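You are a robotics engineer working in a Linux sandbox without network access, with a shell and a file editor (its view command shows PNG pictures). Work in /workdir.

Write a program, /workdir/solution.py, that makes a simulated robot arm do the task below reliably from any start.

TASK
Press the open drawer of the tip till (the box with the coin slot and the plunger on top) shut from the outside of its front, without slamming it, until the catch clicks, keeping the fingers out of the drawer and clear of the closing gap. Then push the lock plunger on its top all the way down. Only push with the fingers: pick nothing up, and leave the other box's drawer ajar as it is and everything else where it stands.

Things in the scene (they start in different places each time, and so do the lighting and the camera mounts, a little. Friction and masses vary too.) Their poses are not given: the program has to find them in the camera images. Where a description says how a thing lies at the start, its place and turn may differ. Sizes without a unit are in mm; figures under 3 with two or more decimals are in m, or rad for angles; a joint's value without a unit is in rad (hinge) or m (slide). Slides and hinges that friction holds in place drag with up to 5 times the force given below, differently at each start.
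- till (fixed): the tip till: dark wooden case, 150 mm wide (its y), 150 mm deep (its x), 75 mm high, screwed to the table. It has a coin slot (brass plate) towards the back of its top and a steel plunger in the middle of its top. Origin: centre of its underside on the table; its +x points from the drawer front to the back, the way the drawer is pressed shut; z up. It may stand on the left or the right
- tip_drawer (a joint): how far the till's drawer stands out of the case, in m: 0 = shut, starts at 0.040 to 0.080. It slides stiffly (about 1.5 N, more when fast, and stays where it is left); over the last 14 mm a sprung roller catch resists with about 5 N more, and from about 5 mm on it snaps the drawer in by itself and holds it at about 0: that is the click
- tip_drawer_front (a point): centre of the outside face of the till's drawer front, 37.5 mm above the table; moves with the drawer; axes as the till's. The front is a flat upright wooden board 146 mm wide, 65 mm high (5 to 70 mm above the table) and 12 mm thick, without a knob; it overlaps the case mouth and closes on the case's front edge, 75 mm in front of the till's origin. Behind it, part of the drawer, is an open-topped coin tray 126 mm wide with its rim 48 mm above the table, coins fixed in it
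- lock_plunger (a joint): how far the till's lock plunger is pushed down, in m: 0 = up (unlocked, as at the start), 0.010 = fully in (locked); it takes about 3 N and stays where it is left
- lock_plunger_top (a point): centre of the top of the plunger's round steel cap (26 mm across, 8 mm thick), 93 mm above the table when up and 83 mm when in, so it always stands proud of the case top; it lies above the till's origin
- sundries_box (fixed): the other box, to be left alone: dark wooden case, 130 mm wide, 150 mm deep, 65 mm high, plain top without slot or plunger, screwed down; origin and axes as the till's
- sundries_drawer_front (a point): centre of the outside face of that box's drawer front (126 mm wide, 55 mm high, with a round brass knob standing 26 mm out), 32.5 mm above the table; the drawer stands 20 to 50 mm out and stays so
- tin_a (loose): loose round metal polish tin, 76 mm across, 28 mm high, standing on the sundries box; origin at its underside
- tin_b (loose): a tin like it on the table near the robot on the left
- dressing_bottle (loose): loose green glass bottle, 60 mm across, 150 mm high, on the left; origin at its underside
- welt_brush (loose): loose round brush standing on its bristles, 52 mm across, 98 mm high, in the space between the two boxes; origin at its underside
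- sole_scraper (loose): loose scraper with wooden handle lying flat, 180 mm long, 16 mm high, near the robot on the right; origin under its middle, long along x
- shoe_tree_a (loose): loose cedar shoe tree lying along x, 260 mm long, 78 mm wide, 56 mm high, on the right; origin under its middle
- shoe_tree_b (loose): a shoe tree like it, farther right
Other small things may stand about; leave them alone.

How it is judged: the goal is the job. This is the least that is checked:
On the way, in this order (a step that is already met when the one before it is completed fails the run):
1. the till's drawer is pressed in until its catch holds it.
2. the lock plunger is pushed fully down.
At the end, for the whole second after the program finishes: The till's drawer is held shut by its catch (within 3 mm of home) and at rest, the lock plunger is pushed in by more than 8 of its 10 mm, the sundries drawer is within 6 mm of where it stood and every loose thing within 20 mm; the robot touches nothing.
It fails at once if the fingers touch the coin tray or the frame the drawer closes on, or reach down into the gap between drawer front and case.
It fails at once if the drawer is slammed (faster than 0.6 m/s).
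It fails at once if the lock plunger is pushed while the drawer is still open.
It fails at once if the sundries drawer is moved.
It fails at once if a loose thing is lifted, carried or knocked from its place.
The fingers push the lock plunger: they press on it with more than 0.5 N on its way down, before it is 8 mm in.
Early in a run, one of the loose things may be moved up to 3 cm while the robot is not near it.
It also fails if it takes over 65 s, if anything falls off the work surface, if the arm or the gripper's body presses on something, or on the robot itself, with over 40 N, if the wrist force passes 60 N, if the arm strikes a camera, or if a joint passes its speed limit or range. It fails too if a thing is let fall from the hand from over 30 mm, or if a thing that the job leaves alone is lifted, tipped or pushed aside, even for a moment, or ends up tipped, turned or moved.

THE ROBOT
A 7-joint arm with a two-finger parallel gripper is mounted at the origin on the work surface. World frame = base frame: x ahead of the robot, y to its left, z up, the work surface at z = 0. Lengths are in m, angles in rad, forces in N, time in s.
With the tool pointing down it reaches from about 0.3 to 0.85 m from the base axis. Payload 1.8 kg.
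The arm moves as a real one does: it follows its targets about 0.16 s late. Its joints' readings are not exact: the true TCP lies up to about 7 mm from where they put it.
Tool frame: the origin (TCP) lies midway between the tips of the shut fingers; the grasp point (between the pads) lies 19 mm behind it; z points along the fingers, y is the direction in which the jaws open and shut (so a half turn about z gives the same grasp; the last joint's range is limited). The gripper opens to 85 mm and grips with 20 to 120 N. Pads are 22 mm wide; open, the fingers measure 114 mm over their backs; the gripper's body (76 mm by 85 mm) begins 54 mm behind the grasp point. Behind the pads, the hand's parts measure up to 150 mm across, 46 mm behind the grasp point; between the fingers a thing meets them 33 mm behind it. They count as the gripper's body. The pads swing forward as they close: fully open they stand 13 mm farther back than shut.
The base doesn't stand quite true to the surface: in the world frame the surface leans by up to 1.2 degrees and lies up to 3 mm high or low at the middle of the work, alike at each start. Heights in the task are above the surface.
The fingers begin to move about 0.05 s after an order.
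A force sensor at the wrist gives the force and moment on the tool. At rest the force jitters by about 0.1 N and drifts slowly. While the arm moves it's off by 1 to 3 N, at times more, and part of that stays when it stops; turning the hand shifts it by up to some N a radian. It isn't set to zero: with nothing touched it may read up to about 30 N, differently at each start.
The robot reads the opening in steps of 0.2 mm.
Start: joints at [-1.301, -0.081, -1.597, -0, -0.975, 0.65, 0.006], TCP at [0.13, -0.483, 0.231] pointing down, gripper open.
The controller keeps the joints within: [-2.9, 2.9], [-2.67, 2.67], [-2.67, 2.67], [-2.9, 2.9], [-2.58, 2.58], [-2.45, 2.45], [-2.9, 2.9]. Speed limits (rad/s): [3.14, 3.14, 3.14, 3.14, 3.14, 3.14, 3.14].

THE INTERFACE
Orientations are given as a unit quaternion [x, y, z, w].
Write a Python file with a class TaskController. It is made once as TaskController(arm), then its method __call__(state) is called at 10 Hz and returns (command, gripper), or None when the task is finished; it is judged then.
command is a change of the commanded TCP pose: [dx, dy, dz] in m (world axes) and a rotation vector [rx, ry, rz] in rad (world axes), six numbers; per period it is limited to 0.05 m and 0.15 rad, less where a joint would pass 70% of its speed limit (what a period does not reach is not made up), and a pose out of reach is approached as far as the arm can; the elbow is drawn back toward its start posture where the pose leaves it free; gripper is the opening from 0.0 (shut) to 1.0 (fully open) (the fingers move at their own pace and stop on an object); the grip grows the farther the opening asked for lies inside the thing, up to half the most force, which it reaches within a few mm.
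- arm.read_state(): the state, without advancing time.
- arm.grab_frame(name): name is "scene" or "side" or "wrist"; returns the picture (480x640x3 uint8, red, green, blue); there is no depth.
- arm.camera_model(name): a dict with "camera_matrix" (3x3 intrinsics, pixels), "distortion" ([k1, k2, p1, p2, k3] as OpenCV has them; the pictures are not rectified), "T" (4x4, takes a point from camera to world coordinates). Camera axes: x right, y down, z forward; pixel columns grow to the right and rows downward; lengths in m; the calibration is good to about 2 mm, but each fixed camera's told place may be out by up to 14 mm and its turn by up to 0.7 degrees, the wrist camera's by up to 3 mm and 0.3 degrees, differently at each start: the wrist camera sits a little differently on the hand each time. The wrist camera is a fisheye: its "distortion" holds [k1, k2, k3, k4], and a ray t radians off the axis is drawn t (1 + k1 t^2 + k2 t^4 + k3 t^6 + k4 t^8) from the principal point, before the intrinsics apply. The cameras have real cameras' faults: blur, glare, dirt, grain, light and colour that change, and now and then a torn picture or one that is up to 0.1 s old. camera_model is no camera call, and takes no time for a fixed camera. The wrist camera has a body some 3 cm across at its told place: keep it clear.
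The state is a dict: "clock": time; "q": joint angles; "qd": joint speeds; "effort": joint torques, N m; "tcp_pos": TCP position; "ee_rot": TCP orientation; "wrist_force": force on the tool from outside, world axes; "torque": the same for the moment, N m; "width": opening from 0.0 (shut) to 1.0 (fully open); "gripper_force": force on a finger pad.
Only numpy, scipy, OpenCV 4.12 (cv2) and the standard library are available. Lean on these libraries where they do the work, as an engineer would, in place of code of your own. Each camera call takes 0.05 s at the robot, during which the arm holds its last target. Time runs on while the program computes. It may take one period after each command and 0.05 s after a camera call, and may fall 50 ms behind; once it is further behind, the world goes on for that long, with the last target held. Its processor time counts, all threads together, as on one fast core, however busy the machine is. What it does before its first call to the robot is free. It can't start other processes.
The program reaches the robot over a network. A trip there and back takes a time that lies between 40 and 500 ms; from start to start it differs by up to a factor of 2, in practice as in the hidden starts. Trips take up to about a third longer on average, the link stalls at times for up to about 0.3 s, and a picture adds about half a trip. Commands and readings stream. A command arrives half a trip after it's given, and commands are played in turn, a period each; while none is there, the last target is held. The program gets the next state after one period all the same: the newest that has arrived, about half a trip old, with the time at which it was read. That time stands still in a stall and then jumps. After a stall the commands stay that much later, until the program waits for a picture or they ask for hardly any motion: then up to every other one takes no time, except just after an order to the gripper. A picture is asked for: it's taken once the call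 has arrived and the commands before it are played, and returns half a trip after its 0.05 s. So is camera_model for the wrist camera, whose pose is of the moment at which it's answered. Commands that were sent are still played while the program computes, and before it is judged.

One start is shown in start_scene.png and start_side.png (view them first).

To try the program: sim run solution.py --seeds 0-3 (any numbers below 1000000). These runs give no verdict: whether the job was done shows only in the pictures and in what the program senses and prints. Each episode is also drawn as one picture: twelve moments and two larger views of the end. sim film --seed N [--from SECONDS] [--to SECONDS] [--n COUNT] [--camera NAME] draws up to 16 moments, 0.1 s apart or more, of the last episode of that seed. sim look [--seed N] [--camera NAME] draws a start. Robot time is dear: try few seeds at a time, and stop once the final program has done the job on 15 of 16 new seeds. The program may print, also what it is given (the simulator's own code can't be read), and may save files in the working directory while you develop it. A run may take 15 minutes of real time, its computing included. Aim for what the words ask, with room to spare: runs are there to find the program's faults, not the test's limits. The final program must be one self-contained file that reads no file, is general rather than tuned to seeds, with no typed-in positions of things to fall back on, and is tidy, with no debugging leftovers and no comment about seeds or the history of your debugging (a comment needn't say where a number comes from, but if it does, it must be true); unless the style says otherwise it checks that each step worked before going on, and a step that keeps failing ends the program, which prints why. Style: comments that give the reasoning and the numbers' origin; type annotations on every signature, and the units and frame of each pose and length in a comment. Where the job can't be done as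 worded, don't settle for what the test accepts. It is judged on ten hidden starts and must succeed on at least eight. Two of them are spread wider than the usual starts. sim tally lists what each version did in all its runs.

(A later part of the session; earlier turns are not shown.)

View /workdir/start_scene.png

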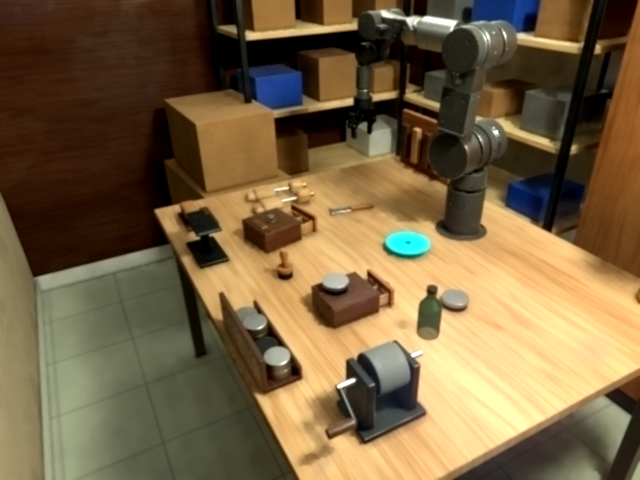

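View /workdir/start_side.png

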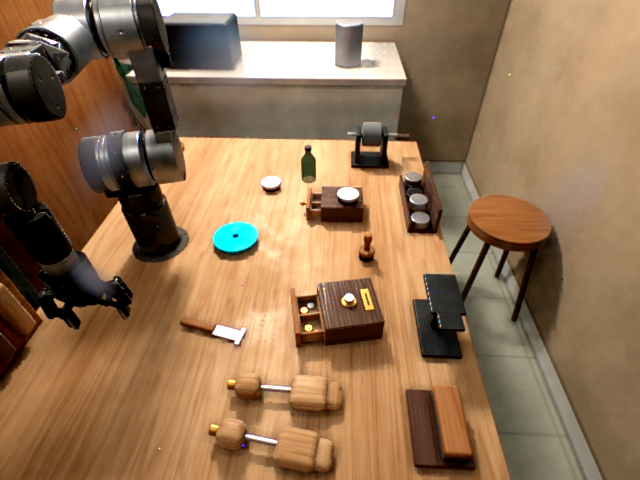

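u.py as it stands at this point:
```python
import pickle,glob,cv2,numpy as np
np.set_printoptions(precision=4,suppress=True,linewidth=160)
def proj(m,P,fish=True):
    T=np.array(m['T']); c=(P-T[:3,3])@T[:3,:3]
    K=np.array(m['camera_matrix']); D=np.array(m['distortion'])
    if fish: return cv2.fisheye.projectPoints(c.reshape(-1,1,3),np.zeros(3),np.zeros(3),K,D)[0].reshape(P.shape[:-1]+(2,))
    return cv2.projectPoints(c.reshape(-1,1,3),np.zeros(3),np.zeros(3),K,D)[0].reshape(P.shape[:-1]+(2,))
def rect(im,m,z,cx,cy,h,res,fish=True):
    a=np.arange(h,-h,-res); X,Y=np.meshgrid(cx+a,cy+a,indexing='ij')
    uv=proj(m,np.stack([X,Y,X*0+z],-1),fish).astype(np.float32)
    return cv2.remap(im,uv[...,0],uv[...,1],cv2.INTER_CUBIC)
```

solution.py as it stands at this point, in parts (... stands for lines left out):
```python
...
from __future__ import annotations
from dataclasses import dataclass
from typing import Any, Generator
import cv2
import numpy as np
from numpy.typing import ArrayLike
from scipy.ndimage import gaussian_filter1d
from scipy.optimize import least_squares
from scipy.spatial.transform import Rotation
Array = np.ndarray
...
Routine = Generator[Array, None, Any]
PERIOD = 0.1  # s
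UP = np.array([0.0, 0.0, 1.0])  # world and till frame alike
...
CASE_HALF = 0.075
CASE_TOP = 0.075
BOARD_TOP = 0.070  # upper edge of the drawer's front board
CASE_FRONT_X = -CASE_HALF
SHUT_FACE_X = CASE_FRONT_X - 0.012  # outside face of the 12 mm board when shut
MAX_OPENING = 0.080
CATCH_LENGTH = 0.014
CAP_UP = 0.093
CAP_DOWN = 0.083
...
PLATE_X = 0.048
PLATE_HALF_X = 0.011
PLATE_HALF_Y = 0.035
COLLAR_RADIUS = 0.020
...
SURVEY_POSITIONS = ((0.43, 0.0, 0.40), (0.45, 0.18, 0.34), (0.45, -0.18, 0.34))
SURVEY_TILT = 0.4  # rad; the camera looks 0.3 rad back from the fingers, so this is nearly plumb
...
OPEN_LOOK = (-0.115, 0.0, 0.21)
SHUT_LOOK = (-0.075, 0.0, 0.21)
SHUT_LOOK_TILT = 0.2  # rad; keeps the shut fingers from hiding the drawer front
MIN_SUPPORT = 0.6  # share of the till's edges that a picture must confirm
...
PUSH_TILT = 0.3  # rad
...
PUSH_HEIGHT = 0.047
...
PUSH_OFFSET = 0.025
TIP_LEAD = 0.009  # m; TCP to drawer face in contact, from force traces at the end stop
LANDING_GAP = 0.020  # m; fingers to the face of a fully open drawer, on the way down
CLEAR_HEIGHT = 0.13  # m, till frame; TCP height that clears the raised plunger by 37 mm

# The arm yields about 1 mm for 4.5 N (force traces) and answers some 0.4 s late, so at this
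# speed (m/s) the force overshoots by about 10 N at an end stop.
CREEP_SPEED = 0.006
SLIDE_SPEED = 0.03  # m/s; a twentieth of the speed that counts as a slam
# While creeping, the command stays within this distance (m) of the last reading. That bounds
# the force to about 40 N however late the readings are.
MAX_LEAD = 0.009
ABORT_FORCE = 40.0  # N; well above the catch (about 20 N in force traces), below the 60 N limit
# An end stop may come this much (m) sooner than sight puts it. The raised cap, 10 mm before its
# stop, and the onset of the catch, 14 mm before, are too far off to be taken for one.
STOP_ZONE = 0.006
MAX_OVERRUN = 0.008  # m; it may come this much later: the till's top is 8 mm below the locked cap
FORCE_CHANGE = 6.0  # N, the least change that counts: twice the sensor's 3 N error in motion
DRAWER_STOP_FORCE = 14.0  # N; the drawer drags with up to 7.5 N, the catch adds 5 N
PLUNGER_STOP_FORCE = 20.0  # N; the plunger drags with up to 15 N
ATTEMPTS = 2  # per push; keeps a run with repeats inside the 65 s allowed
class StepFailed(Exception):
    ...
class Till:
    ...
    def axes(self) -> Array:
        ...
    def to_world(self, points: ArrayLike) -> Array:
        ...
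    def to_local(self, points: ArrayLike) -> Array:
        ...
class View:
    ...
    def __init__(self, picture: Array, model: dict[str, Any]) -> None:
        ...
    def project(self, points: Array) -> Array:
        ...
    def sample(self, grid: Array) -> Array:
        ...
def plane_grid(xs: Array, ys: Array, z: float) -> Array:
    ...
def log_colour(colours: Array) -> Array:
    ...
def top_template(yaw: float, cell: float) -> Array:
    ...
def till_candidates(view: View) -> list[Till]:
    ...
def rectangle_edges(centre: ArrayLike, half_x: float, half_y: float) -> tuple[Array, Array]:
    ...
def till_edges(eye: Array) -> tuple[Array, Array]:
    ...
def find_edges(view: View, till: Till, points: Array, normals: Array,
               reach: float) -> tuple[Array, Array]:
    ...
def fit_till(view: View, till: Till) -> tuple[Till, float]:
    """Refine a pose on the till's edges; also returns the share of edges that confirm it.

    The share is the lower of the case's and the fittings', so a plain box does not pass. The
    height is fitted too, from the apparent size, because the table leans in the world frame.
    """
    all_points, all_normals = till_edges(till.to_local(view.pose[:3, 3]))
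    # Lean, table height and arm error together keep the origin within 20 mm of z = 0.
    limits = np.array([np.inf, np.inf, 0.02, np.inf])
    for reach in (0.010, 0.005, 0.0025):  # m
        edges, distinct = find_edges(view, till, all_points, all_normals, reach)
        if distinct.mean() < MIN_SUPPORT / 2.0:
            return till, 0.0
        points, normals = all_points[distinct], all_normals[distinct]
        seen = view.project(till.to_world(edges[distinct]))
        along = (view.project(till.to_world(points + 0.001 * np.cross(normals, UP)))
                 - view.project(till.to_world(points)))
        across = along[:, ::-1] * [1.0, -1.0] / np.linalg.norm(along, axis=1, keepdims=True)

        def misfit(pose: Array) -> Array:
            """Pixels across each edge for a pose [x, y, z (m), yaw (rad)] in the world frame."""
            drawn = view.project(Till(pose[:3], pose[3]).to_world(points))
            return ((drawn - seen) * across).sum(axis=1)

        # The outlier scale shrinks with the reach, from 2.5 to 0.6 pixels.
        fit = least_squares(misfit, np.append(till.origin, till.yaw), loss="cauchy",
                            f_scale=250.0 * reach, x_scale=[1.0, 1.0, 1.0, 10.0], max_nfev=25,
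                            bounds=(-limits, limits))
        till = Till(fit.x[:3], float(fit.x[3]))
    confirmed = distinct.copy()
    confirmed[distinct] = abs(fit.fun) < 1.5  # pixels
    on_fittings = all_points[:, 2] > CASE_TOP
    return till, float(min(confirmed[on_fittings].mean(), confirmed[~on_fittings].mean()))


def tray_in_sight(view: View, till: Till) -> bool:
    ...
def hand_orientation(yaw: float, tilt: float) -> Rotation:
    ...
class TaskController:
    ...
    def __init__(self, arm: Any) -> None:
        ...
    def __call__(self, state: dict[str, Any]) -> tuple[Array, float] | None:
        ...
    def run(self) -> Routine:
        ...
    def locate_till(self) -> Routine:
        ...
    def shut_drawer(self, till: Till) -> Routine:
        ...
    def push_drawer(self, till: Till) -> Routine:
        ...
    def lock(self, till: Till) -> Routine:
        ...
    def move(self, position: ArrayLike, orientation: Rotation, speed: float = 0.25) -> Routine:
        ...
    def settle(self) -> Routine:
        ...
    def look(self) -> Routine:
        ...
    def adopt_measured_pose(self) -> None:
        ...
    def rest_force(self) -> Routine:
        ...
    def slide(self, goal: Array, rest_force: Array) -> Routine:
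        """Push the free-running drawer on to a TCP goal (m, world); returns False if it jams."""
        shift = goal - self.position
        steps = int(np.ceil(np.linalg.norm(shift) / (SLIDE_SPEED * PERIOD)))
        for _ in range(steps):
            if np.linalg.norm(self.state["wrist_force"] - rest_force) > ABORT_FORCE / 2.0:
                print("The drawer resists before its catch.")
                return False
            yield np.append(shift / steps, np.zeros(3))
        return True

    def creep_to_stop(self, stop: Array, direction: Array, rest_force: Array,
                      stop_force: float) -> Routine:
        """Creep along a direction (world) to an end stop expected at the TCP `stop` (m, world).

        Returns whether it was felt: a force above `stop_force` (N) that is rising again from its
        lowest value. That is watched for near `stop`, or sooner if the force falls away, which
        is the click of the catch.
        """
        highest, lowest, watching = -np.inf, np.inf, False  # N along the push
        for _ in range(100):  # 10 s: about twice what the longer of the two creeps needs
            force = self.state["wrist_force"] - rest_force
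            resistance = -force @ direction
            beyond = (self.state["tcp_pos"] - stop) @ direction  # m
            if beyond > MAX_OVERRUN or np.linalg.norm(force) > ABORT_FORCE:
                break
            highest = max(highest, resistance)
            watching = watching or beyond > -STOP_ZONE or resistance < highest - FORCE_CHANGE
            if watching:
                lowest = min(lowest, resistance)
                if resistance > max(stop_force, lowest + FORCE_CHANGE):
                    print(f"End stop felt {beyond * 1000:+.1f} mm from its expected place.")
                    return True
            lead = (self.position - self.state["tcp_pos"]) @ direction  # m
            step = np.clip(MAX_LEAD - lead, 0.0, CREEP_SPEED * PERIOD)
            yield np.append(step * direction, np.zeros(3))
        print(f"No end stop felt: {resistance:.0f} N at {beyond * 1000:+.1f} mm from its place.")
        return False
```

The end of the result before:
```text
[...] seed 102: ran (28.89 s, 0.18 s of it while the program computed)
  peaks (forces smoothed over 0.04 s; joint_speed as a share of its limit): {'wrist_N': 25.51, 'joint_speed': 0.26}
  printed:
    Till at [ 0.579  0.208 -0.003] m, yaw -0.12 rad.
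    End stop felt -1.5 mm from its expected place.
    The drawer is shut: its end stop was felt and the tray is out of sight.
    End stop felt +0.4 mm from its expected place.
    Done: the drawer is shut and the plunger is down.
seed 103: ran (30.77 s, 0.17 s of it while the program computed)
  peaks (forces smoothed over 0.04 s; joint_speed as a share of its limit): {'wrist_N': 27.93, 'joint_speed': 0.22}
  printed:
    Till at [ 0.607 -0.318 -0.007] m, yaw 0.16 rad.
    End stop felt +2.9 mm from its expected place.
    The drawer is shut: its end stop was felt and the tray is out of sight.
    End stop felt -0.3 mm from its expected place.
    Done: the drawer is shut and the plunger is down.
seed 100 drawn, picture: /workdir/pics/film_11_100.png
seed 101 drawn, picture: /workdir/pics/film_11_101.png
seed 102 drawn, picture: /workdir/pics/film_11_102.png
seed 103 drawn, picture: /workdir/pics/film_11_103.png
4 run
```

```bash
cd /workdir; cat > ends.py <<'E'
import cv2,numpy as np,sys,glob
O=[]
for s in sys.argv[1:]:
    i=cv2.imread(glob.glob(f'pics/film_*_{s}.png')[-1])
    a=cv2.resize(i[70:200,50:260],(490,300),interpolation=cv2.INTER_CUBIC); b=cv2.resize(i[520:650,950:1160],(490,300),interpolation=cv2.INTER_CUBIC)
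    c=cv2.resize(i[780:1060,780:1080],(321,300)); d=cv2.resize(i[675:1125,:600],(400,300))
    cv2.putText(a,s,(5,25),0,.9,(255,255,255),2); O.append(np.hstack([a,b,c,d]))
cv2.imwrite('m.png',np.vstack(O))
E
python3 ends.py 100 101 102 103; sim film --seed 101 --from 9 --to 18 --n 12 --camera side
```

View /workdir/m.png

```text
picture: /workdir/pics/part_0_101.png
```

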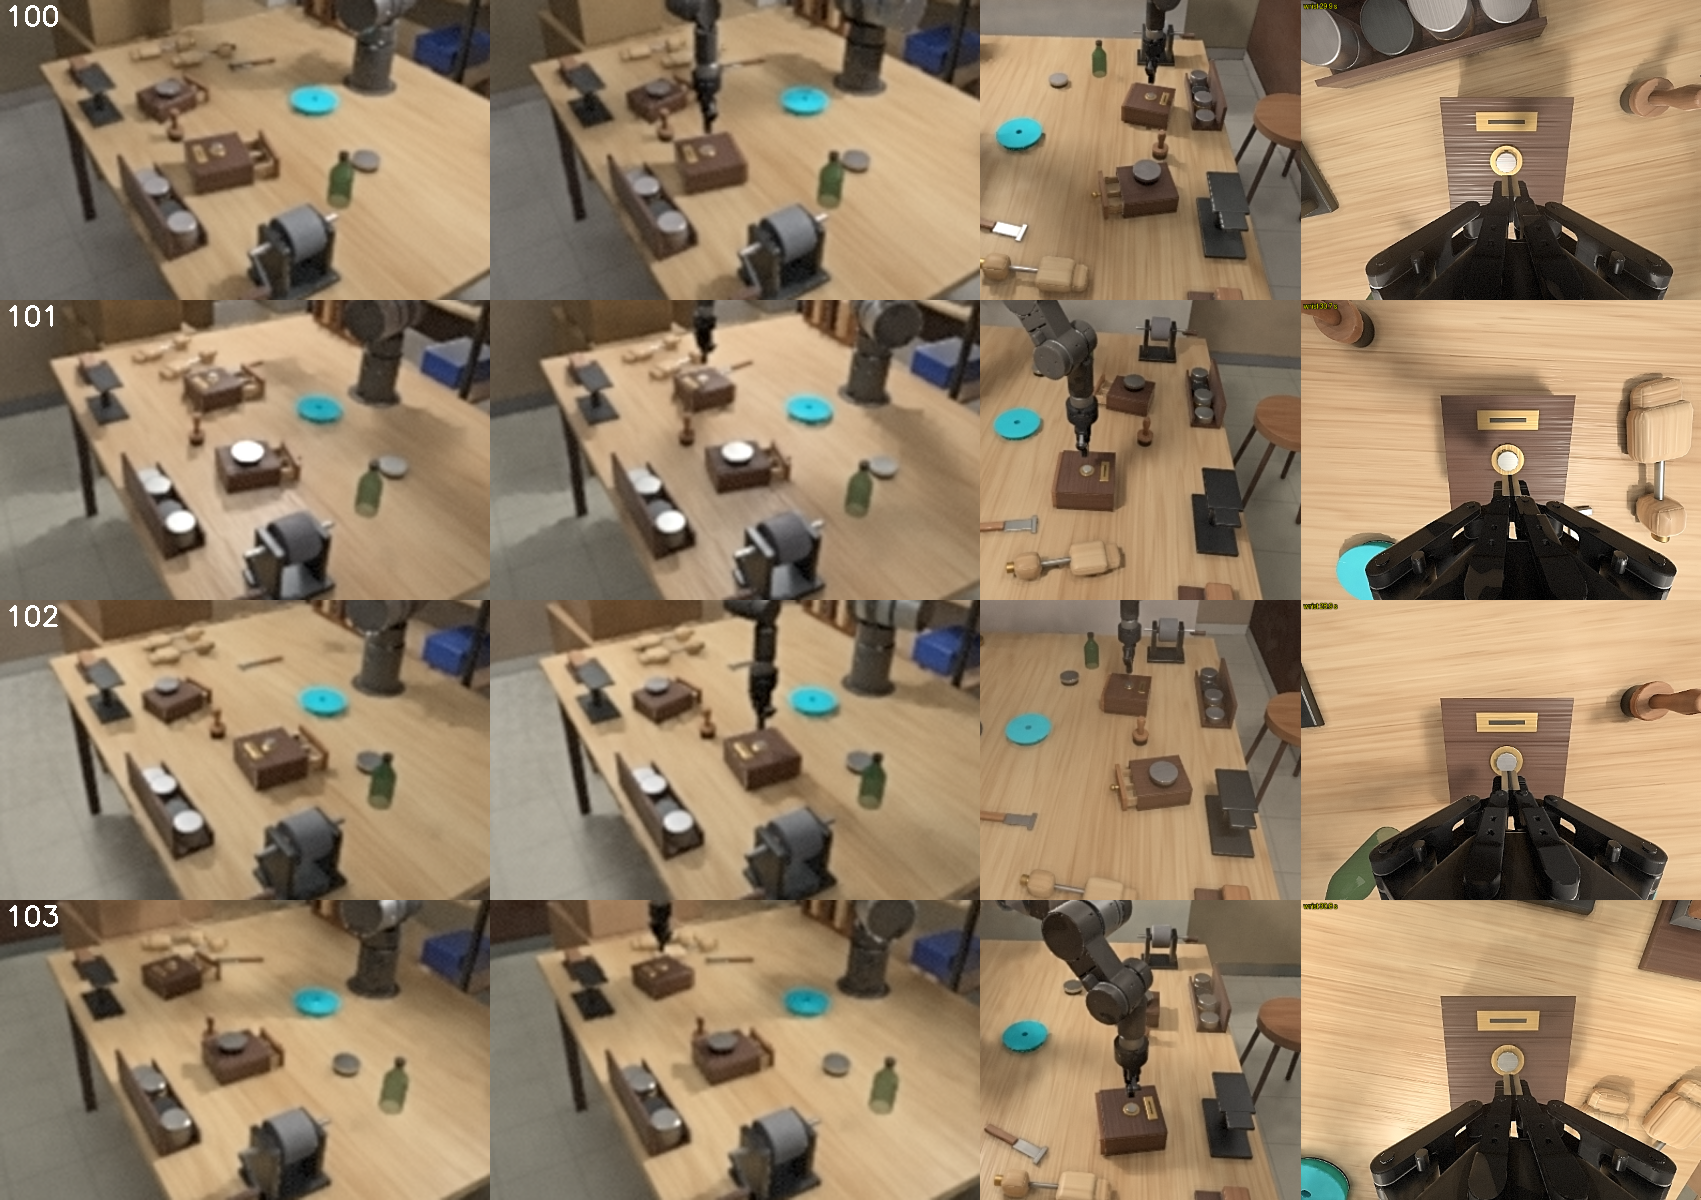

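View /workdir/pics/part_0_101.png

```bash
cd /workdir; sim run solution.py --seeds 104-109 | grep -v drawn; python3 ends.py 104 105 106 107 108 109
```

View /workdir/m.png

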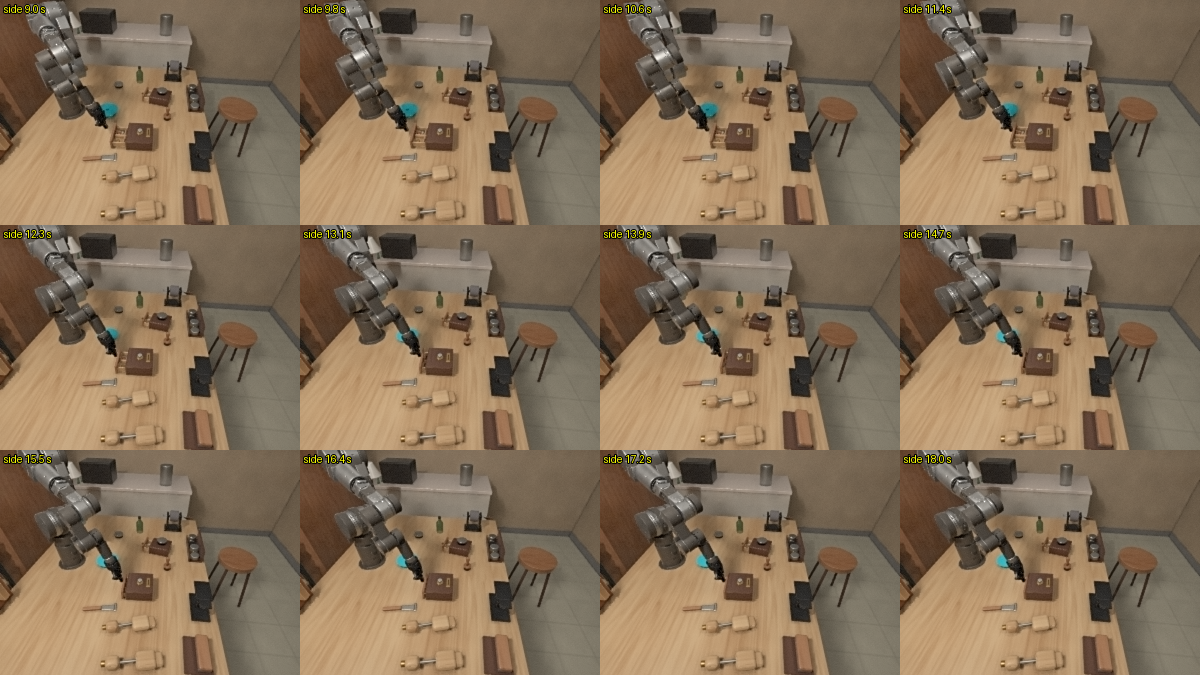

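```text
seed 104: ran (30.03 s, 0.21 s of it while the program computed)
  peaks (forces smoothed over 0.04 s; joint_speed as a share of its limit): {'wrist_N': 27.97, 'joint_speed': 0.26}
  printed:
    Till at [ 0.638  0.169 -0.001] m, yaw -0.20 rad.
    End stop felt +2.0 mm from its expected place.
    The drawer is shut: its end stop was felt and the tray is out of sight.
    End stop felt +3.2 mm from its expected place.
    Done: the drawer is shut and the plunger is down.
seed 105: ran (32.26 s, 0.24 s of it while the program computed)
  peaks (forces smoothed over 0.04 s; joint_speed as a share of its limit): {'wrist_N': 34.05, 'joint_speed': 0.29}
  printed:
    Till at [ 0.595  0.148 -0.001] m, yaw -0.00 rad.
    End stop felt +0.0 mm from its expected place.
    The drawer is shut: its end stop was felt and the tray is out of sight.
    End stop felt +2.7 mm from its expected place.
    Done: the drawer is shut and the plunger is down.
seed 106: ran (29.67 s, 0.13 s of it while the program computed)
  peaks (forces smoothed over 0.04 s; joint_speed as a share of its limit): {'wrist_N': 24.59, 'joint_speed': 0.28}
  printed:
    Till at [ 0.622 -0.236 -0.003] m, yaw -0.03 rad.
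    End stop felt +1.6 mm from its expected place.
    The drawer is shut: its end stop was felt and the tray is out of sight.
    End stop felt +2.1 mm from its expected place.
    Done: the drawer is shut and the plunger is down.
seed 107: ran (28.92 s, 0.19 s of it while the program computed)
  peaks (forces smoothed over 0.04 s; joint_speed as a share of its limit): {'wrist_N': 27.63, 'joint_speed': 0.29}
  printed:
    Till at [ 0.625  0.146 -0.002] m, yaw 0.11 rad.
    End stop felt -0.6 mm from its expected place.
    The drawer is shut: its end stop was felt and the tray is out of sight.
    End stop felt +0.8 mm from its expected place.
    Done: the drawer is shut and the plunger is down.
seed 108: ran (29.72 s, 0.13 s of it while the program computed)
  peaks (forces smoothed over 0.04 s; joint_speed as a share of its limit): {'wrist_N': 31.62, 'joint_speed': 0.28}
  printed:
    Till at [ 0.551  0.167 -0.003] m, yaw -0.09 rad.
    End stop felt +2.0 mm from its expected place.
    The drawer is shut: its end stop was felt and the tray is out of sight.
    End stop felt -0.9 mm from its expected place.
    Done: the drawer is shut and the plunger is down.
seed 109: ran (47.99 s, 0.09 s of it while the program computed)
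  peaks (forces smoothed over 0.04 s; joint_speed as a share of its limit): {'wrist_N': 33.69, 'joint_speed': 0.3}
  printed:
    Till at [ 0.699 -0.148 -0.004] m, yaw -0.10 rad.
    No end stop felt: 22 N at -13.4 mm from its place.
    The tray is still in sight.
    End stop felt -0.7 mm from its expected place.
    The drawer is shut: its end stop was felt and the tray is out of sight.
    End stop felt +2.1 mm from its expected place.
    Done: the drawer is shut and the plunger is down.
6 run
```

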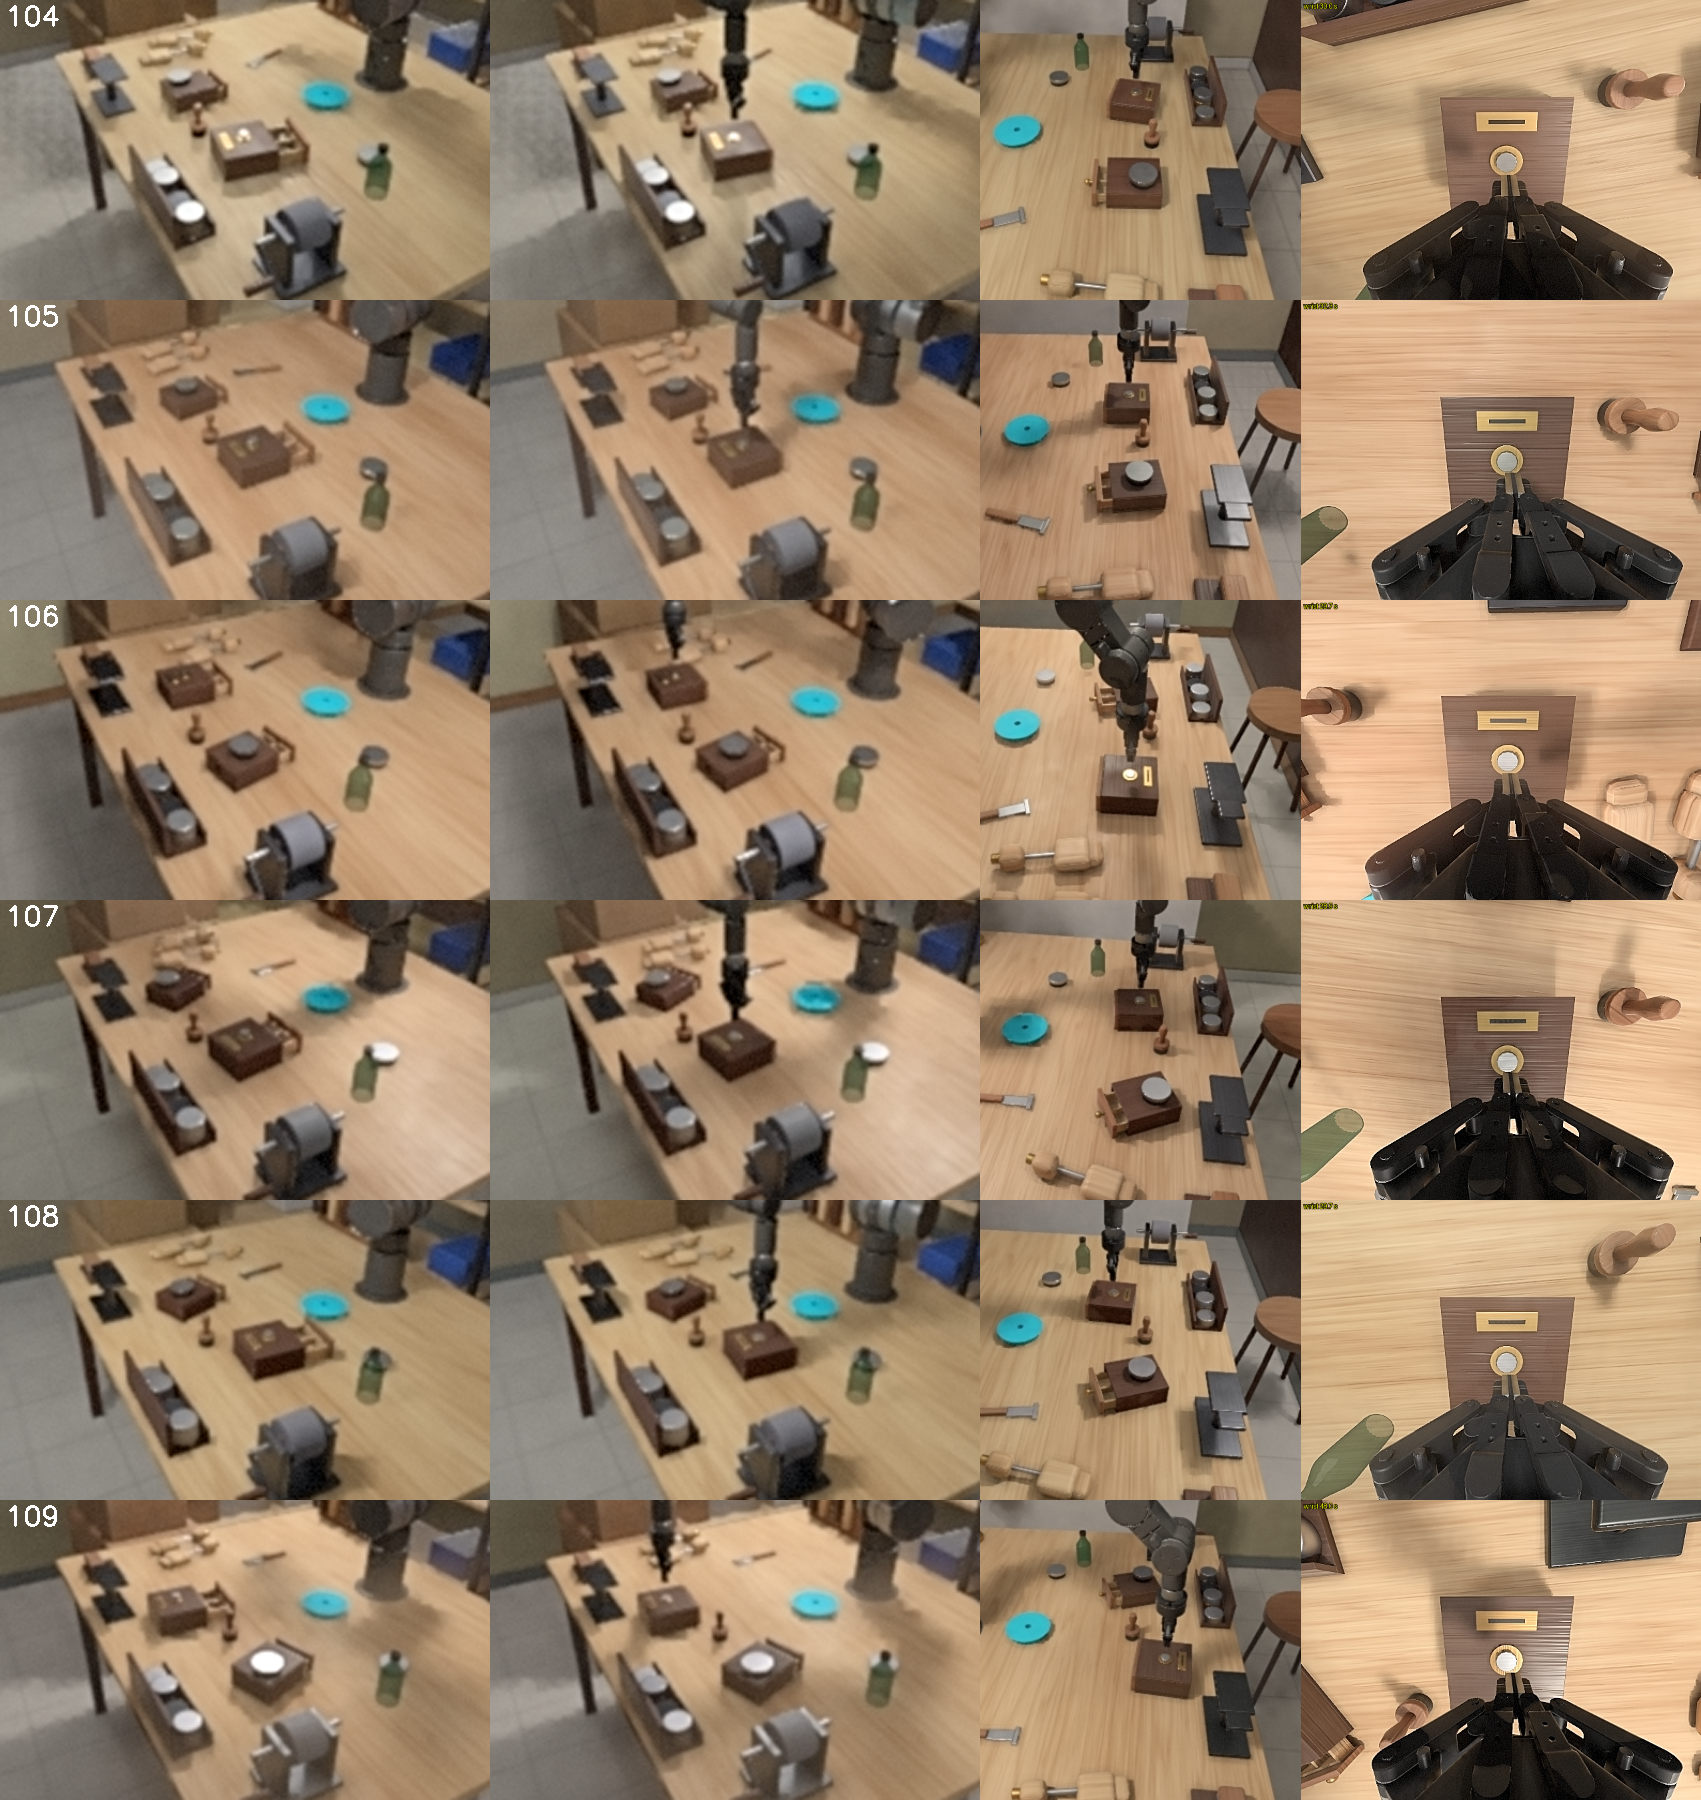

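```bash
cd /workdir; python3 - <<'E'
s=open('solution.py').read()
def rep(a,b):
    global s
    assert s.count(a)==1,a
    s=s.replace(a,b)
def between(a,b,new):
    global s
    i=s.index(a); j=s.index(b,i); s=s[:i]+new+s[j:]
between("# While creeping, the command stays","# An end stop may",'''ABORT_FORCE = 45.0  # N; above the catch (up to about 30 N in all), 15 N below the wrist's limit
''')
between("            lead = (self.position","        print(f\"No end stop",'''            # While the link stalls the force is unknown, so the command waits.
            fresh, last_clock = self.state["clock"] > last_clock, self.state["clock"]
            yield np.append(fresh * CREEP_SPEED * PERIOD * direction, np.zeros(3))
''')
rep('''False  # N along the push
''','''False  # N along the push
        last_clock = -np.inf
''')
rep("ABORT_FORCE / 2.0:","JAM_FORCE:")
rep("# An end stop may come this much (m) sooner","JAM_FORCE = 20.0  # N; well above the free drawer's drag of at most 7.5 N\n# An end stop may come this much (m) sooner")
open('solution.py','w').write(s)
E
cat solution.py devtail.py > dev.py; rm data/r_*; sim run dev.py --seeds 109; sim run dev.py --seeds 105
python3 - <<'E'
import pickle,glob,numpy as np
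for f in sorted(glob.glob('/workdir/data/r_*')):
    rec,log,fits=pickle.load(open(f,'rb')); o=[]
    for s in log:
        if s['tag']!='':
            stop,d,f0=s['tag']; o.append('%.0f:%.0f/%.0f'%((s['tcp_pos']-stop)@d*1e3,-(s['wrist_force']-f0)@d,np.linalg.norm(s['wrist_force']-f0)))
    print(' '.join(o)); F=np.array([np.linalg.norm(s['wrist_force']-log[0]['wrist_force']) for s in log]); print(F.max(),log[F.argmax()]['clock'])
E
```

```text
seed 109: ran (30.08 s, 0.09 s of it while the program computed)
  peaks (forces smoothed over 0.04 s; joint_speed as a share of its limit): {'wrist_N': 31.7, 'joint_speed': 0.29}
  printed:
    Till at [ 0.699 -0.148 -0.004] m, yaw -0.10 rad.
    End stop felt -0.7 mm from its expected place.
      stop at -0.7 mm
    The drawer is shut: its end stop was felt and the tray is out of sight.
    End stop felt +2.1 mm from its expected place.
      stop at 2.1 mm
    Done: the drawer is shut and the plunger is down.
      supports [(0, 0.75), (0, 0.0), (0, 0.0), (0, 0.0), (0, 0.0), (1, 0.94), (2, 1.0)]
seed 109 drawn, picture: /workdir/pics/film_18_109.png
1 run
seed 105: ran (31.25 s, 0.24 s of it while the program computed)
  peaks (forces smoothed over 0.04 s; joint_speed as a share of its limit): {'wrist_N': 34.0, 'joint_speed': 0.29}
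  printed:
    Till at [ 0.595  0.148 -0.001] m, yaw -0.00 rad.
    End stop felt +0.0 mm from its expected place.
      stop at 0.0 mm
    The drawer is shut: its end stop was felt and the tray is out of sight.
    End stop felt +2.2 mm from its expected place.
      stop at 2.2 mm
    Done: the drawer is shut and the plunger is down.
      supports [(0, 0.48), (0, 0.0), (0, 0.21), (0, 0.0), (0, 0.2), (1, 0.59), (2, 0.62), (3, 0.7)]
seed 105 drawn, picture: /workdir/pics/film_19_105.png
1 run
-36:7/10 -33:7/10 -30:7/10 -27:7/10 -25:7/10 -23:7/11 -23:7/10 -22:7/10 -21:7/10 -21:7/10 -20:7/10 -20:7/10 -19:7/10 -18:7/10 -18:7/10 -17:7/10 -17:7/10 -16:7/10 -16:7/11 -15:8/12 -15:10/14 -15:11/15 -15:12/17 -15:13/19 -15:14/21 -15:16/24 -14:17/25 -14:18/27 -14:19/29 -14:19/29 -13:19/29 -13:20/31 -13:19/27 -12:18/26 -10:15/22 -9:13/18 -8:13/20 -7:11/16 -6:10/14 -5:9/13 -4:9/12 -3:8/10 -2:7/10 -1:6/9 -1:7/10 -1:9/13 -1:11/15 -1:12/17 -1:14/19 -22:-0/0 -22:-0/0 -22:-0/0 -22:-0/0 -21:-0/0 -21:-0/0 -20:0/0 -19:0/0 -19:0/0 -18:0/0 -18:0/0 -17:0/0 -16:0/0 -16:-0/0 -15:0/0 -15:0/0 -14:0/0 -13:-0/0 -13:0/0 -12:0/0 -12:0/0 -11:0/0 -10:0/0 -10:0/0 -9:0/0 -9:0/0 -8:3/3 -8:3/3 -8:6/6 -8:8/8 -7:8/8 -7:8/8 -6:8/8 -6:8/8 -5:7/8 -4:7/8 -4:8/8 -3:8/8 -2:8/8 -2:8/8 -1:8/8 -1:8/8 -0:8/8 1:8/8 1:7/8 2:8/8 2:11/11 2:11/11 2:13/14 2:15/15 2:17/18 2:19/20
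30.64071571944384 15.3833
-37:6/8 -34:6/8 -31:6/9 -28:6/8 -25:6/8 -23:6/8 -22:6/8 -21:6/8 -21:6/8 -20:6/8 -20:6/8 -19:6/8 -18:6/8 -18:6/8 -17:6/8 -17:6/8 -16:6/8 -15:6/8 -15:6/8 -15:8/10 -14:9/12 -14:10/14 -14:11/15 -14:12/17 -14:14/19 -14:15/22 -14:17/24 -14:18/26 -13:20/28 -13:21/31 -13:23/33 -13:21/29 -12:19/27 -10:16/22 -10:15/20 -8:13/18 -7:11/16 -6:10/13 -5:10/14 -4:9/12 -4:8/10 -3:7/9 -2:6/7 -1:5/7 -0:6/7 -0:8/11 -0:10/14 -0:12/16 -0:13/18 -22:0/0 -22:0/0 -22:-0/0 -22:0/0 -22:0/0 -21:0/0 -21:0/0 -20:0/0 -19:0/0 -19:0/1 -18:-0/0 -18:0/0 -17:0/0 -16:0/0 -16:0/1 -15:-0/0 -14:0/0 -14:0/0 -13:-0/0 -13:0/0 -12:-0/0 -11:-0/0 -11:-0/0 -10:0/0 -10:0/0 -9:0/0 -8:0/0 -8:2/2 -8:5/5 -8:7/7 -8:7/7 -7:7/7 -6:7/7 -6:7/7 -5:7/7 -4:7/7 -4:7/7 -3:7/7 -3:7/7 -2:7/7 -1:7/7 -1:6/7 -0:7/7 0:7/7 1:6/7 1:7/7 2:8/8 2:9/10 2:13/13 2:15/16 2:18/18 2:20/20
33.640590604715804 16.2333
```

```bash
cd /workdir; cat > t9.py <<'E'
from u import *
from solution import *
rec,log,fits=pickle.load(open(sorted(glob.glob('data/r_*'))[-1],'rb'))
O=[]
for k,o,y,q in [fits[0]]+fits[-3:]:
    v=View(*rec[k]); T=Till(o,y); print(k,o,y,q)
    P,N=till_edges(T.to_local(v.pose[:3,3])); E,d=find_edges(v,T,P,N,0.0025)
    im=cv2.resize(rec[k][0][...,::-1],None,fx=2,fy=2,interpolation=cv2.INTER_CUBIC)
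    a=v.project(T.to_world(E)); b=v.project(T.to_world(P))
    for p,r,dd in zip(a,b,d): cv2.circle(im,tuple((p*2+.5).round().astype(int).tolist()),2,(255,0,0) if not dd else (0,255,0) if np.linalg.norm(p-r)<1.5 else (0,0,255),-1)
    O.append(im[:700,180:1080])
cv2.imwrite('m.png',np.vstack([np.hstack(O[:2]),np.hstack(O[2:])]))
E
python3 t9.py
```

View /workdir/m.png

```text
0 [0.5888 0.1424 0.0103] -0.013621670788479093 0.48214285714285715
1 [ 0.5939  0.1482 -0.002 ] -0.004674193011263618 0.5892857142857143
2 [ 0.5948  0.1484 -0.0008] -0.004766991440519604 0.625
3 [ 0.5951  0.1484 -0.0011] -0.00739354509967026 0.6964285714285714
```

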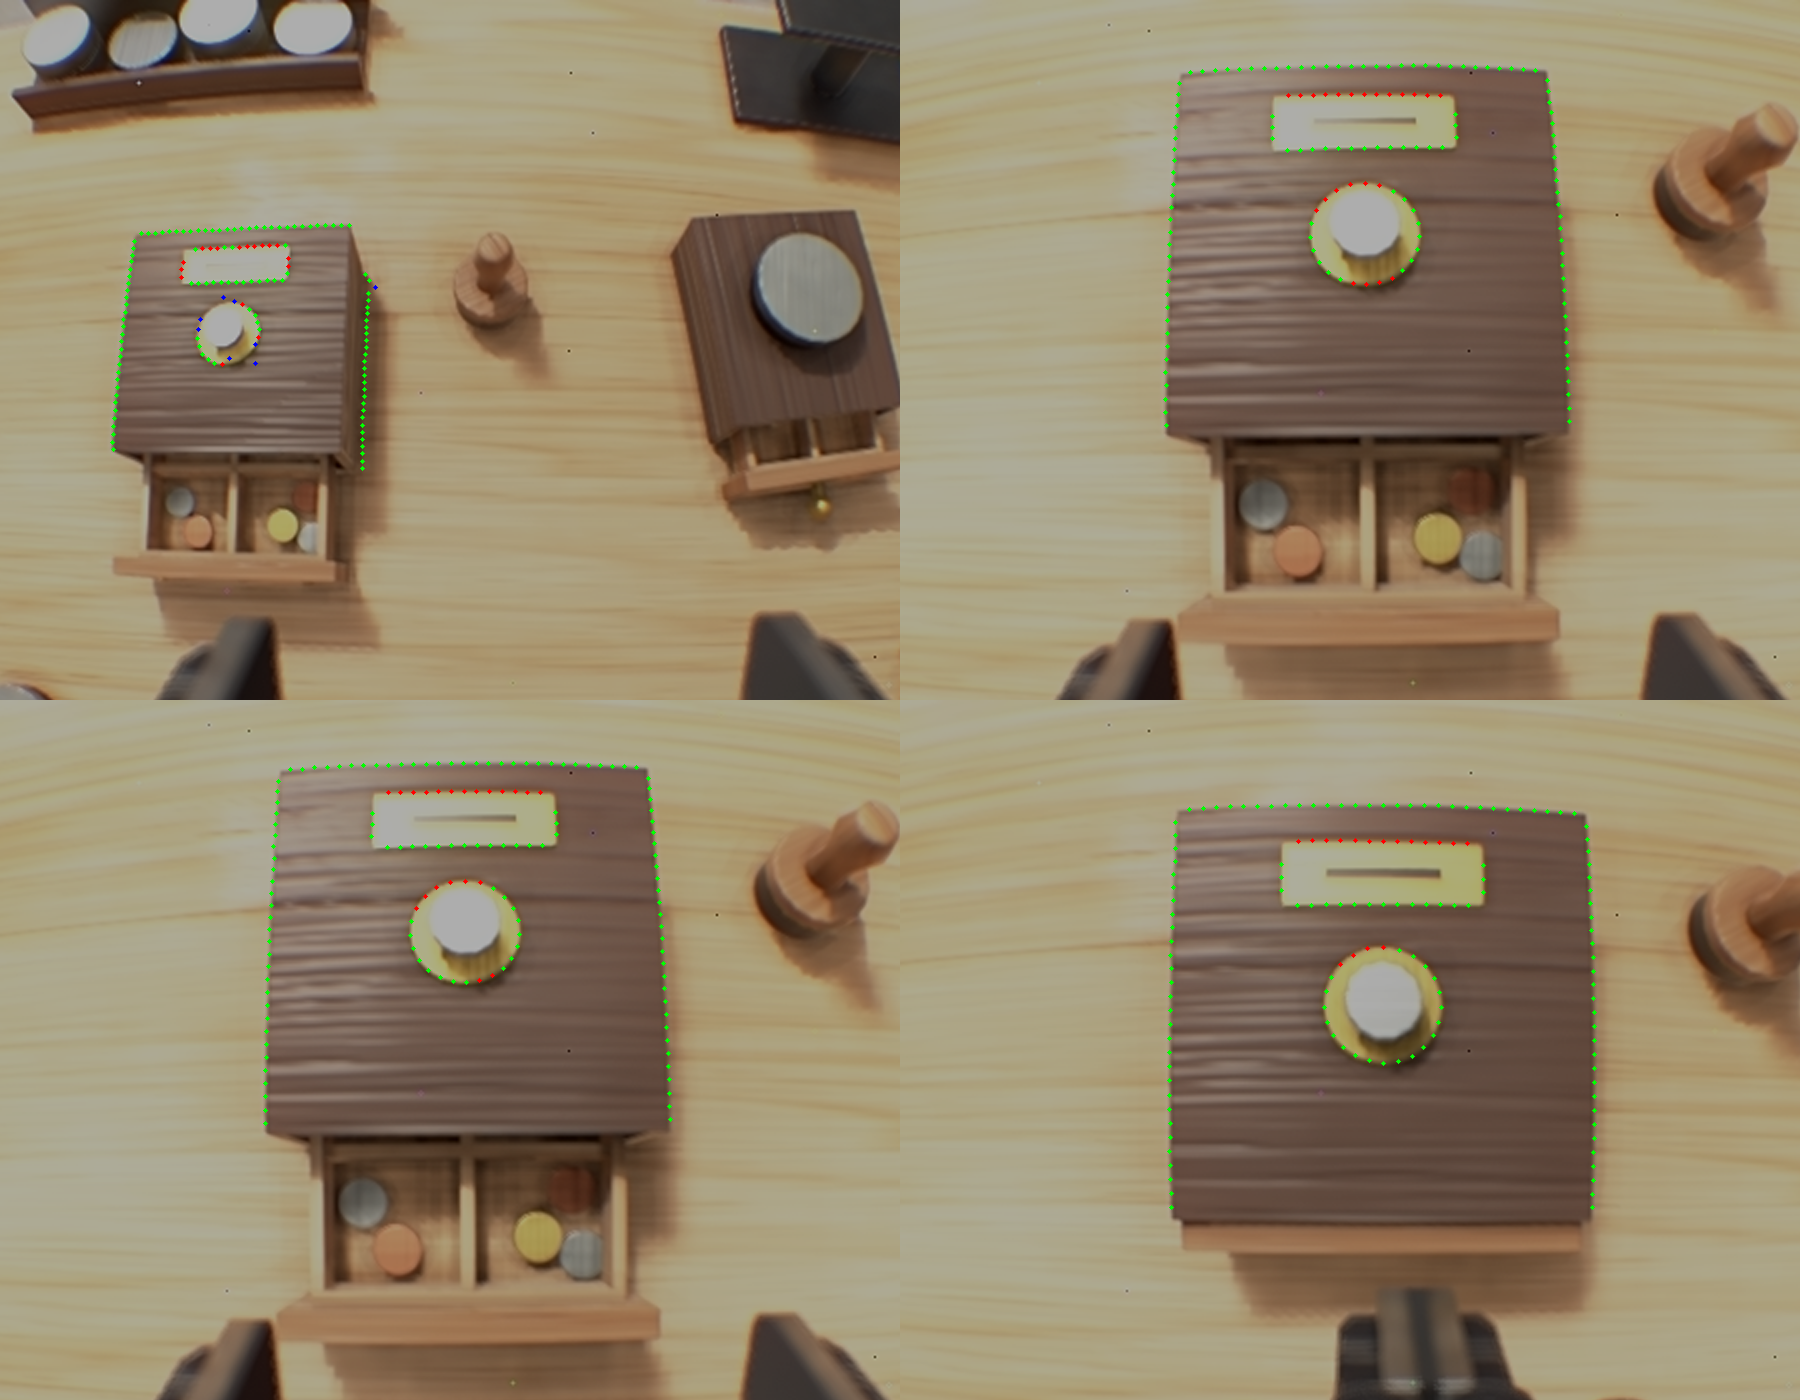

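```bash
cd /workdir; python3 - <<'E'
s=open('solution.py').read()
def rep(a,b):
    global s
    assert s.count(a)==1,a
    s=s.replace(a,b)
rep("abs(fit.fun) < 1.5  # pixels","abs(fit.fun) < 2.5  # pixels; gleaming brass looks 1 to 2 too large")
rep("(up to about 30 N in all)","(up to 34 N in force traces)")
rep("), 15 N below the wrist's limit","), below the 60 N limit")
open('solution.py','w').write(s)
E
cat > t10.py <<'E'
from u import *
from solution import *
V=[]
for f in sorted(glob.glob('data/r_*')): V+=[View(*r) for r in pickle.load(open(f,'rb'))[0]]
for f in sorted(glob.glob('data/q_*')): V+=[View(*r[1:3]) for r in pickle.load(open(f,'rb'))[0][:2]]
for v in V: print([round(fit_till(v,c)[1],2) for c in till_candidates(v)])
E
python3 t10.py; awk 'length>100' solution.py; sed -n '/^class TaskController/,$p' solution.py
```

```text
[0.82, 0.0, 0.0, 0.0, 0.0]
[0.95, 0.0, 0.25, 0.0, 0.0]
[1.0, 0.0, 0.0, 0.27, 0.47]
[0.84, 0.0, 0.25, 0.0, 0.26]
[1.0, 0.0, 0.0, 0.0, 0.0]
[1.0, 0.0, 0.0, 0.0, 0.0]
[1.0, 0.0, 0.0, 0.0, 0.0]
[0.88, 0.0, 0.0, 0.0, 0.0]
[0.94, 0.0, 0.0, 0.0, 0.0]
[0.99, 0.0, 0.0, 0.0, 0.0]
[0.98, 0.0, 0.23, 0.0, 0.0]
class TaskController:
    """Runs the job as one routine that yields a command each period."""

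    def __init__(self, arm: Any) -> None:
        self.arm = arm
        self.state: dict[str, Any] = arm.read_state()
        self.gripper = 1.0  # open, the fingers hide less of the picture
        self.adopt_measured_pose()
        self.routine = self.run()

    def __call__(self, state: dict[str, Any]) -> tuple[Array, float] | None:
        self.state = state
        command = next(self.routine, None)
        if command is None:
            return None
        self.position = self.position + command[:3]
        self.orientation = Rotation.from_rotvec(command[3:]) * self.orientation
        return command, self.gripper

    def run(self) -> Routine:
        """The whole job. A step that keeps failing ends it, and the reason is printed."""
        try:
            till = yield from self.locate_till()
            till = yield from self.shut_drawer(till)
            yield from self.lock(till)
            print("Done: the drawer is shut and the plunger is down.")
        except StepFailed as failure:
            print(f"Stopped: {failure}.")

    def locate_till(self) -> Routine:
        """Find the till from above, then confirm and measure it from close by; returns it."""
        for position in SURVEY_POSITIONS:
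            yield from self.move(position, hand_orientation(0.0, SURVEY_TILT))
            view = yield from self.look()
            till, support = max((fit_till(view, guess) for guess in till_candidates(view)),
                                key=lambda fit: fit[1])
            if support < MIN_SUPPORT / 2.0:  # far and oblique views confirm fewer edges
                continue
            yield from self.move(till.to_world(OPEN_LOOK), hand_orientation(till.yaw, PUSH_TILT))
            for _ in range(2):  # a picture may be torn
                measured, support = fit_till((yield from self.look()), till)
                if support >= MIN_SUPPORT:
                    print(f"Till at {measured.origin.round(3)} m, yaw {measured.yaw:.2f} rad.")
                    return measured
        raise StepFailed("the till was not recognised from any viewpoint")

    def shut_drawer(self, till: Till) -> Routine:
        """Press the drawer home and see that it stays; returns the till as last measured."""
        self.gripper = 0.0
        for _ in range(ATTEMPTS):
            at_stop = yield from self.push_drawer(till)
            yield from self.move(till.to_world(SHUT_LOOK),
                                 hand_orientation(till.yaw, SHUT_LOOK_TILT))
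            view = yield from self.look()
            measured, support = fit_till(view, till)
            if support >= MIN_SUPPORT:  # the till is screwed down, so the earlier pose also holds
                till = measured
            if tray_in_sight(view, till):
                print("The tray is still in sight.")
            elif at_stop:
                print("The drawer is shut: its end stop was felt and the tray is out of sight.")
                return till
        raise StepFailed("the drawer was not both felt and seen shut; the plunger is left alone")

    def push_drawer(self, till: Till) -> Routine:
        """One push on the outside of the drawer front; returns whether the end stop was felt."""
        hand = hand_orientation(till.yaw, PUSH_TILT)
        inward = till.axes[:, 0]
        side = -np.copysign(PUSH_OFFSET, till.origin[1])  # m, till frame
        # TCP positions (m, world). The landing lies before the front however far it stands out,
        # so no misreading of the opening can put the fingers into the tray.
        home = till.to_world([SHUT_FACE_X - TIP_LEAD, side, PUSH_HEIGHT])
        landing = home - (MAX_OPENING + LANDING_GAP) * inward
        before_catch = home - (CATCH_LENGTH + STOP_ZONE) * inward
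        lift = (CLEAR_HEIGHT - PUSH_HEIGHT) * UP  # m, world

        yield from self.move(landing + lift, hand)
        yield from self.move(landing, hand, speed=0.12)
        yield from self.settle()
        rest_force = yield from self.rest_force()
        at_stop = False
        if (yield from self.slide(before_catch, rest_force)):
            at_stop = yield from self.creep_to_stop(home, inward, rest_force, DRAWER_STOP_FORCE)
        # Back off before rising, so that the tips do not rub up the board.
        yield from self.move(self.position - 0.025 * inward, hand, speed=0.08)
        yield from self.move(self.position + lift, hand)
        return at_stop

    def lock(self, till: Till) -> Routine:
        """Push the plunger down with the shut fingertips until it bottoms at its locked height."""
        hand = hand_orientation(till.yaw, 0.0)
        # TCP positions (m, world); the hover leaves twice the height error allowed for.
        hover = till.to_world([0.0, 0.0, CAP_UP + 2.0 * STOP_ZONE])
        locked = till.to_world([0.0, 0.0, CAP_DOWN])
        clear = till.to_world([0.0, 0.0, CLEAR_HEIGHT])
        for _ in range(ATTEMPTS):
            yield from self.move(clear, hand)
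            yield from self.move(hover, hand, speed=0.05)
            yield from self.settle()
            rest_force = yield from self.rest_force()
            at_stop = yield from self.creep_to_stop(locked, -UP, rest_force, PLUNGER_STOP_FORCE)
            yield from self.move(clear, hand, speed=0.08)
            yield from self.settle()
            if at_stop:
                return
        raise StepFailed("the plunger's end stop was not felt at its locked height")

    def move(self, position: ArrayLike, orientation: Rotation, speed: float = 0.25) -> Routine:
        """Ease the TCP along a line to a pose (m, world), at up to `speed` m/s and 0.8 rad/s."""
        shift = np.asarray(position) - self.position
        turn = (orientation * self.orientation.inv()).as_rotvec()
        # The easing curve peaks at 1.5 times its mean speed.
        duration = 1.5 * max(np.linalg.norm(shift) / speed, np.linalg.norm(turn) / 0.8)
        phase = np.linspace(0.0, 1.0, max(int(np.ceil(duration / PERIOD)), 3) + 1)
        for share in np.diff(phase**2 * (3.0 - 2.0 * phase)):
            yield share * np.concatenate([shift, turn])

    def settle(self) -> Routine:
        """Wait until the readings show the arm at rest where it was sent."""
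        for waited in range(30):
            yield np.zeros(6)
            # 20 mm: before the first picture the estimated command is off by the arm's first sag.
            near = np.linalg.norm(self.state["tcp_pos"] - self.position) < 0.02
            if waited >= 3 and near and np.abs(self.state["qd"]).max() < 0.02:
                return
        raise StepFailed(f"the arm did not come to rest at {self.position.round(3)} m")

    def look(self) -> Routine:
        """Take a wrist picture with the arm at rest; returns it as a View."""
        yield from self.settle()
        view = View(self.arm.grab_frame("wrist"), self.arm.camera_model("wrist"))
        # All commands are played before a picture, so the arm now stands at its commanded pose.
        self.state = self.arm.read_state()
        self.adopt_measured_pose()
        return view

    def adopt_measured_pose(self) -> None:
        """Reset the running estimate of the commanded TCP pose (m, world), which is not told."""
        self.position = np.array(self.state["tcp_pos"], float)
        self.orientation = Rotation.from_quat(self.state["ee_rot"])

    def rest_force(self) -> Routine:
        """Return the force sensor's reading with nothing touched (N, world axes)."""
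        readings = []
        for _ in range(3):
            yield np.zeros(6)
            readings.append(self.state["wrist_force"])
        return np.mean(readings, axis=0)

    def slide(self, goal: Array, rest_force: Array) -> Routine:
        """Push the free-running drawer on to a TCP goal (m, world); returns False if it jams."""
        shift = goal - self.position
        steps = int(np.ceil(np.linalg.norm(shift) / (SLIDE_SPEED * PERIOD)))
        for _ in range(steps):
            if np.linalg.norm(self.state["wrist_force"] - rest_force) > JAM_FORCE:
                print("The drawer resists before its catch.")
                return False
            yield np.append(shift / steps, np.zeros(3))
        return True

    def creep_to_stop(self, stop: Array, direction: Array, rest_force: Array,
                      stop_force: float) -> Routine:
        """Creep along a direction (world) to an end stop expected at the TCP `stop` (m, world).

        Returns whether it was felt: a force above `stop_force` (N) that is rising again from its
        lowest value. That is watched for near `stop`, or sooner if the force falls away, which
        is the click of the catch.
        """
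        highest, lowest, watching = -np.inf, np.inf, False  # N along the push
        last_clock = -np.inf
        for _ in range(100):  # 10 s: about twice what the longer of the two creeps needs
            force = self.state["wrist_force"] - rest_force
            resistance = -force @ direction
            beyond = (self.state["tcp_pos"] - stop) @ direction  # m
            if beyond > MAX_OVERRUN or np.linalg.norm(force) > ABORT_FORCE:
                break
            highest = max(highest, resistance)
            watching = watching or beyond > -STOP_ZONE or resistance < highest - FORCE_CHANGE
            if watching:
                lowest = min(lowest, resistance)
                if resistance > max(stop_force, lowest + FORCE_CHANGE):
                    print(f"End stop felt {beyond * 1000:+.1f} mm from its expected place.")
                    return True
            # While the link stalls the force is unknown, so the command waits.
            fresh, last_clock = self.state["clock"] > last_clock, self.state["clock"]
            yield np.append(fresh * CREEP_SPEED * PERIOD * direction, np.zeros(3))
        print(f"No end stop felt: {resistance:.0f} N at {beyond * 1000:+.1f} mm from its place.")
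        return False
```

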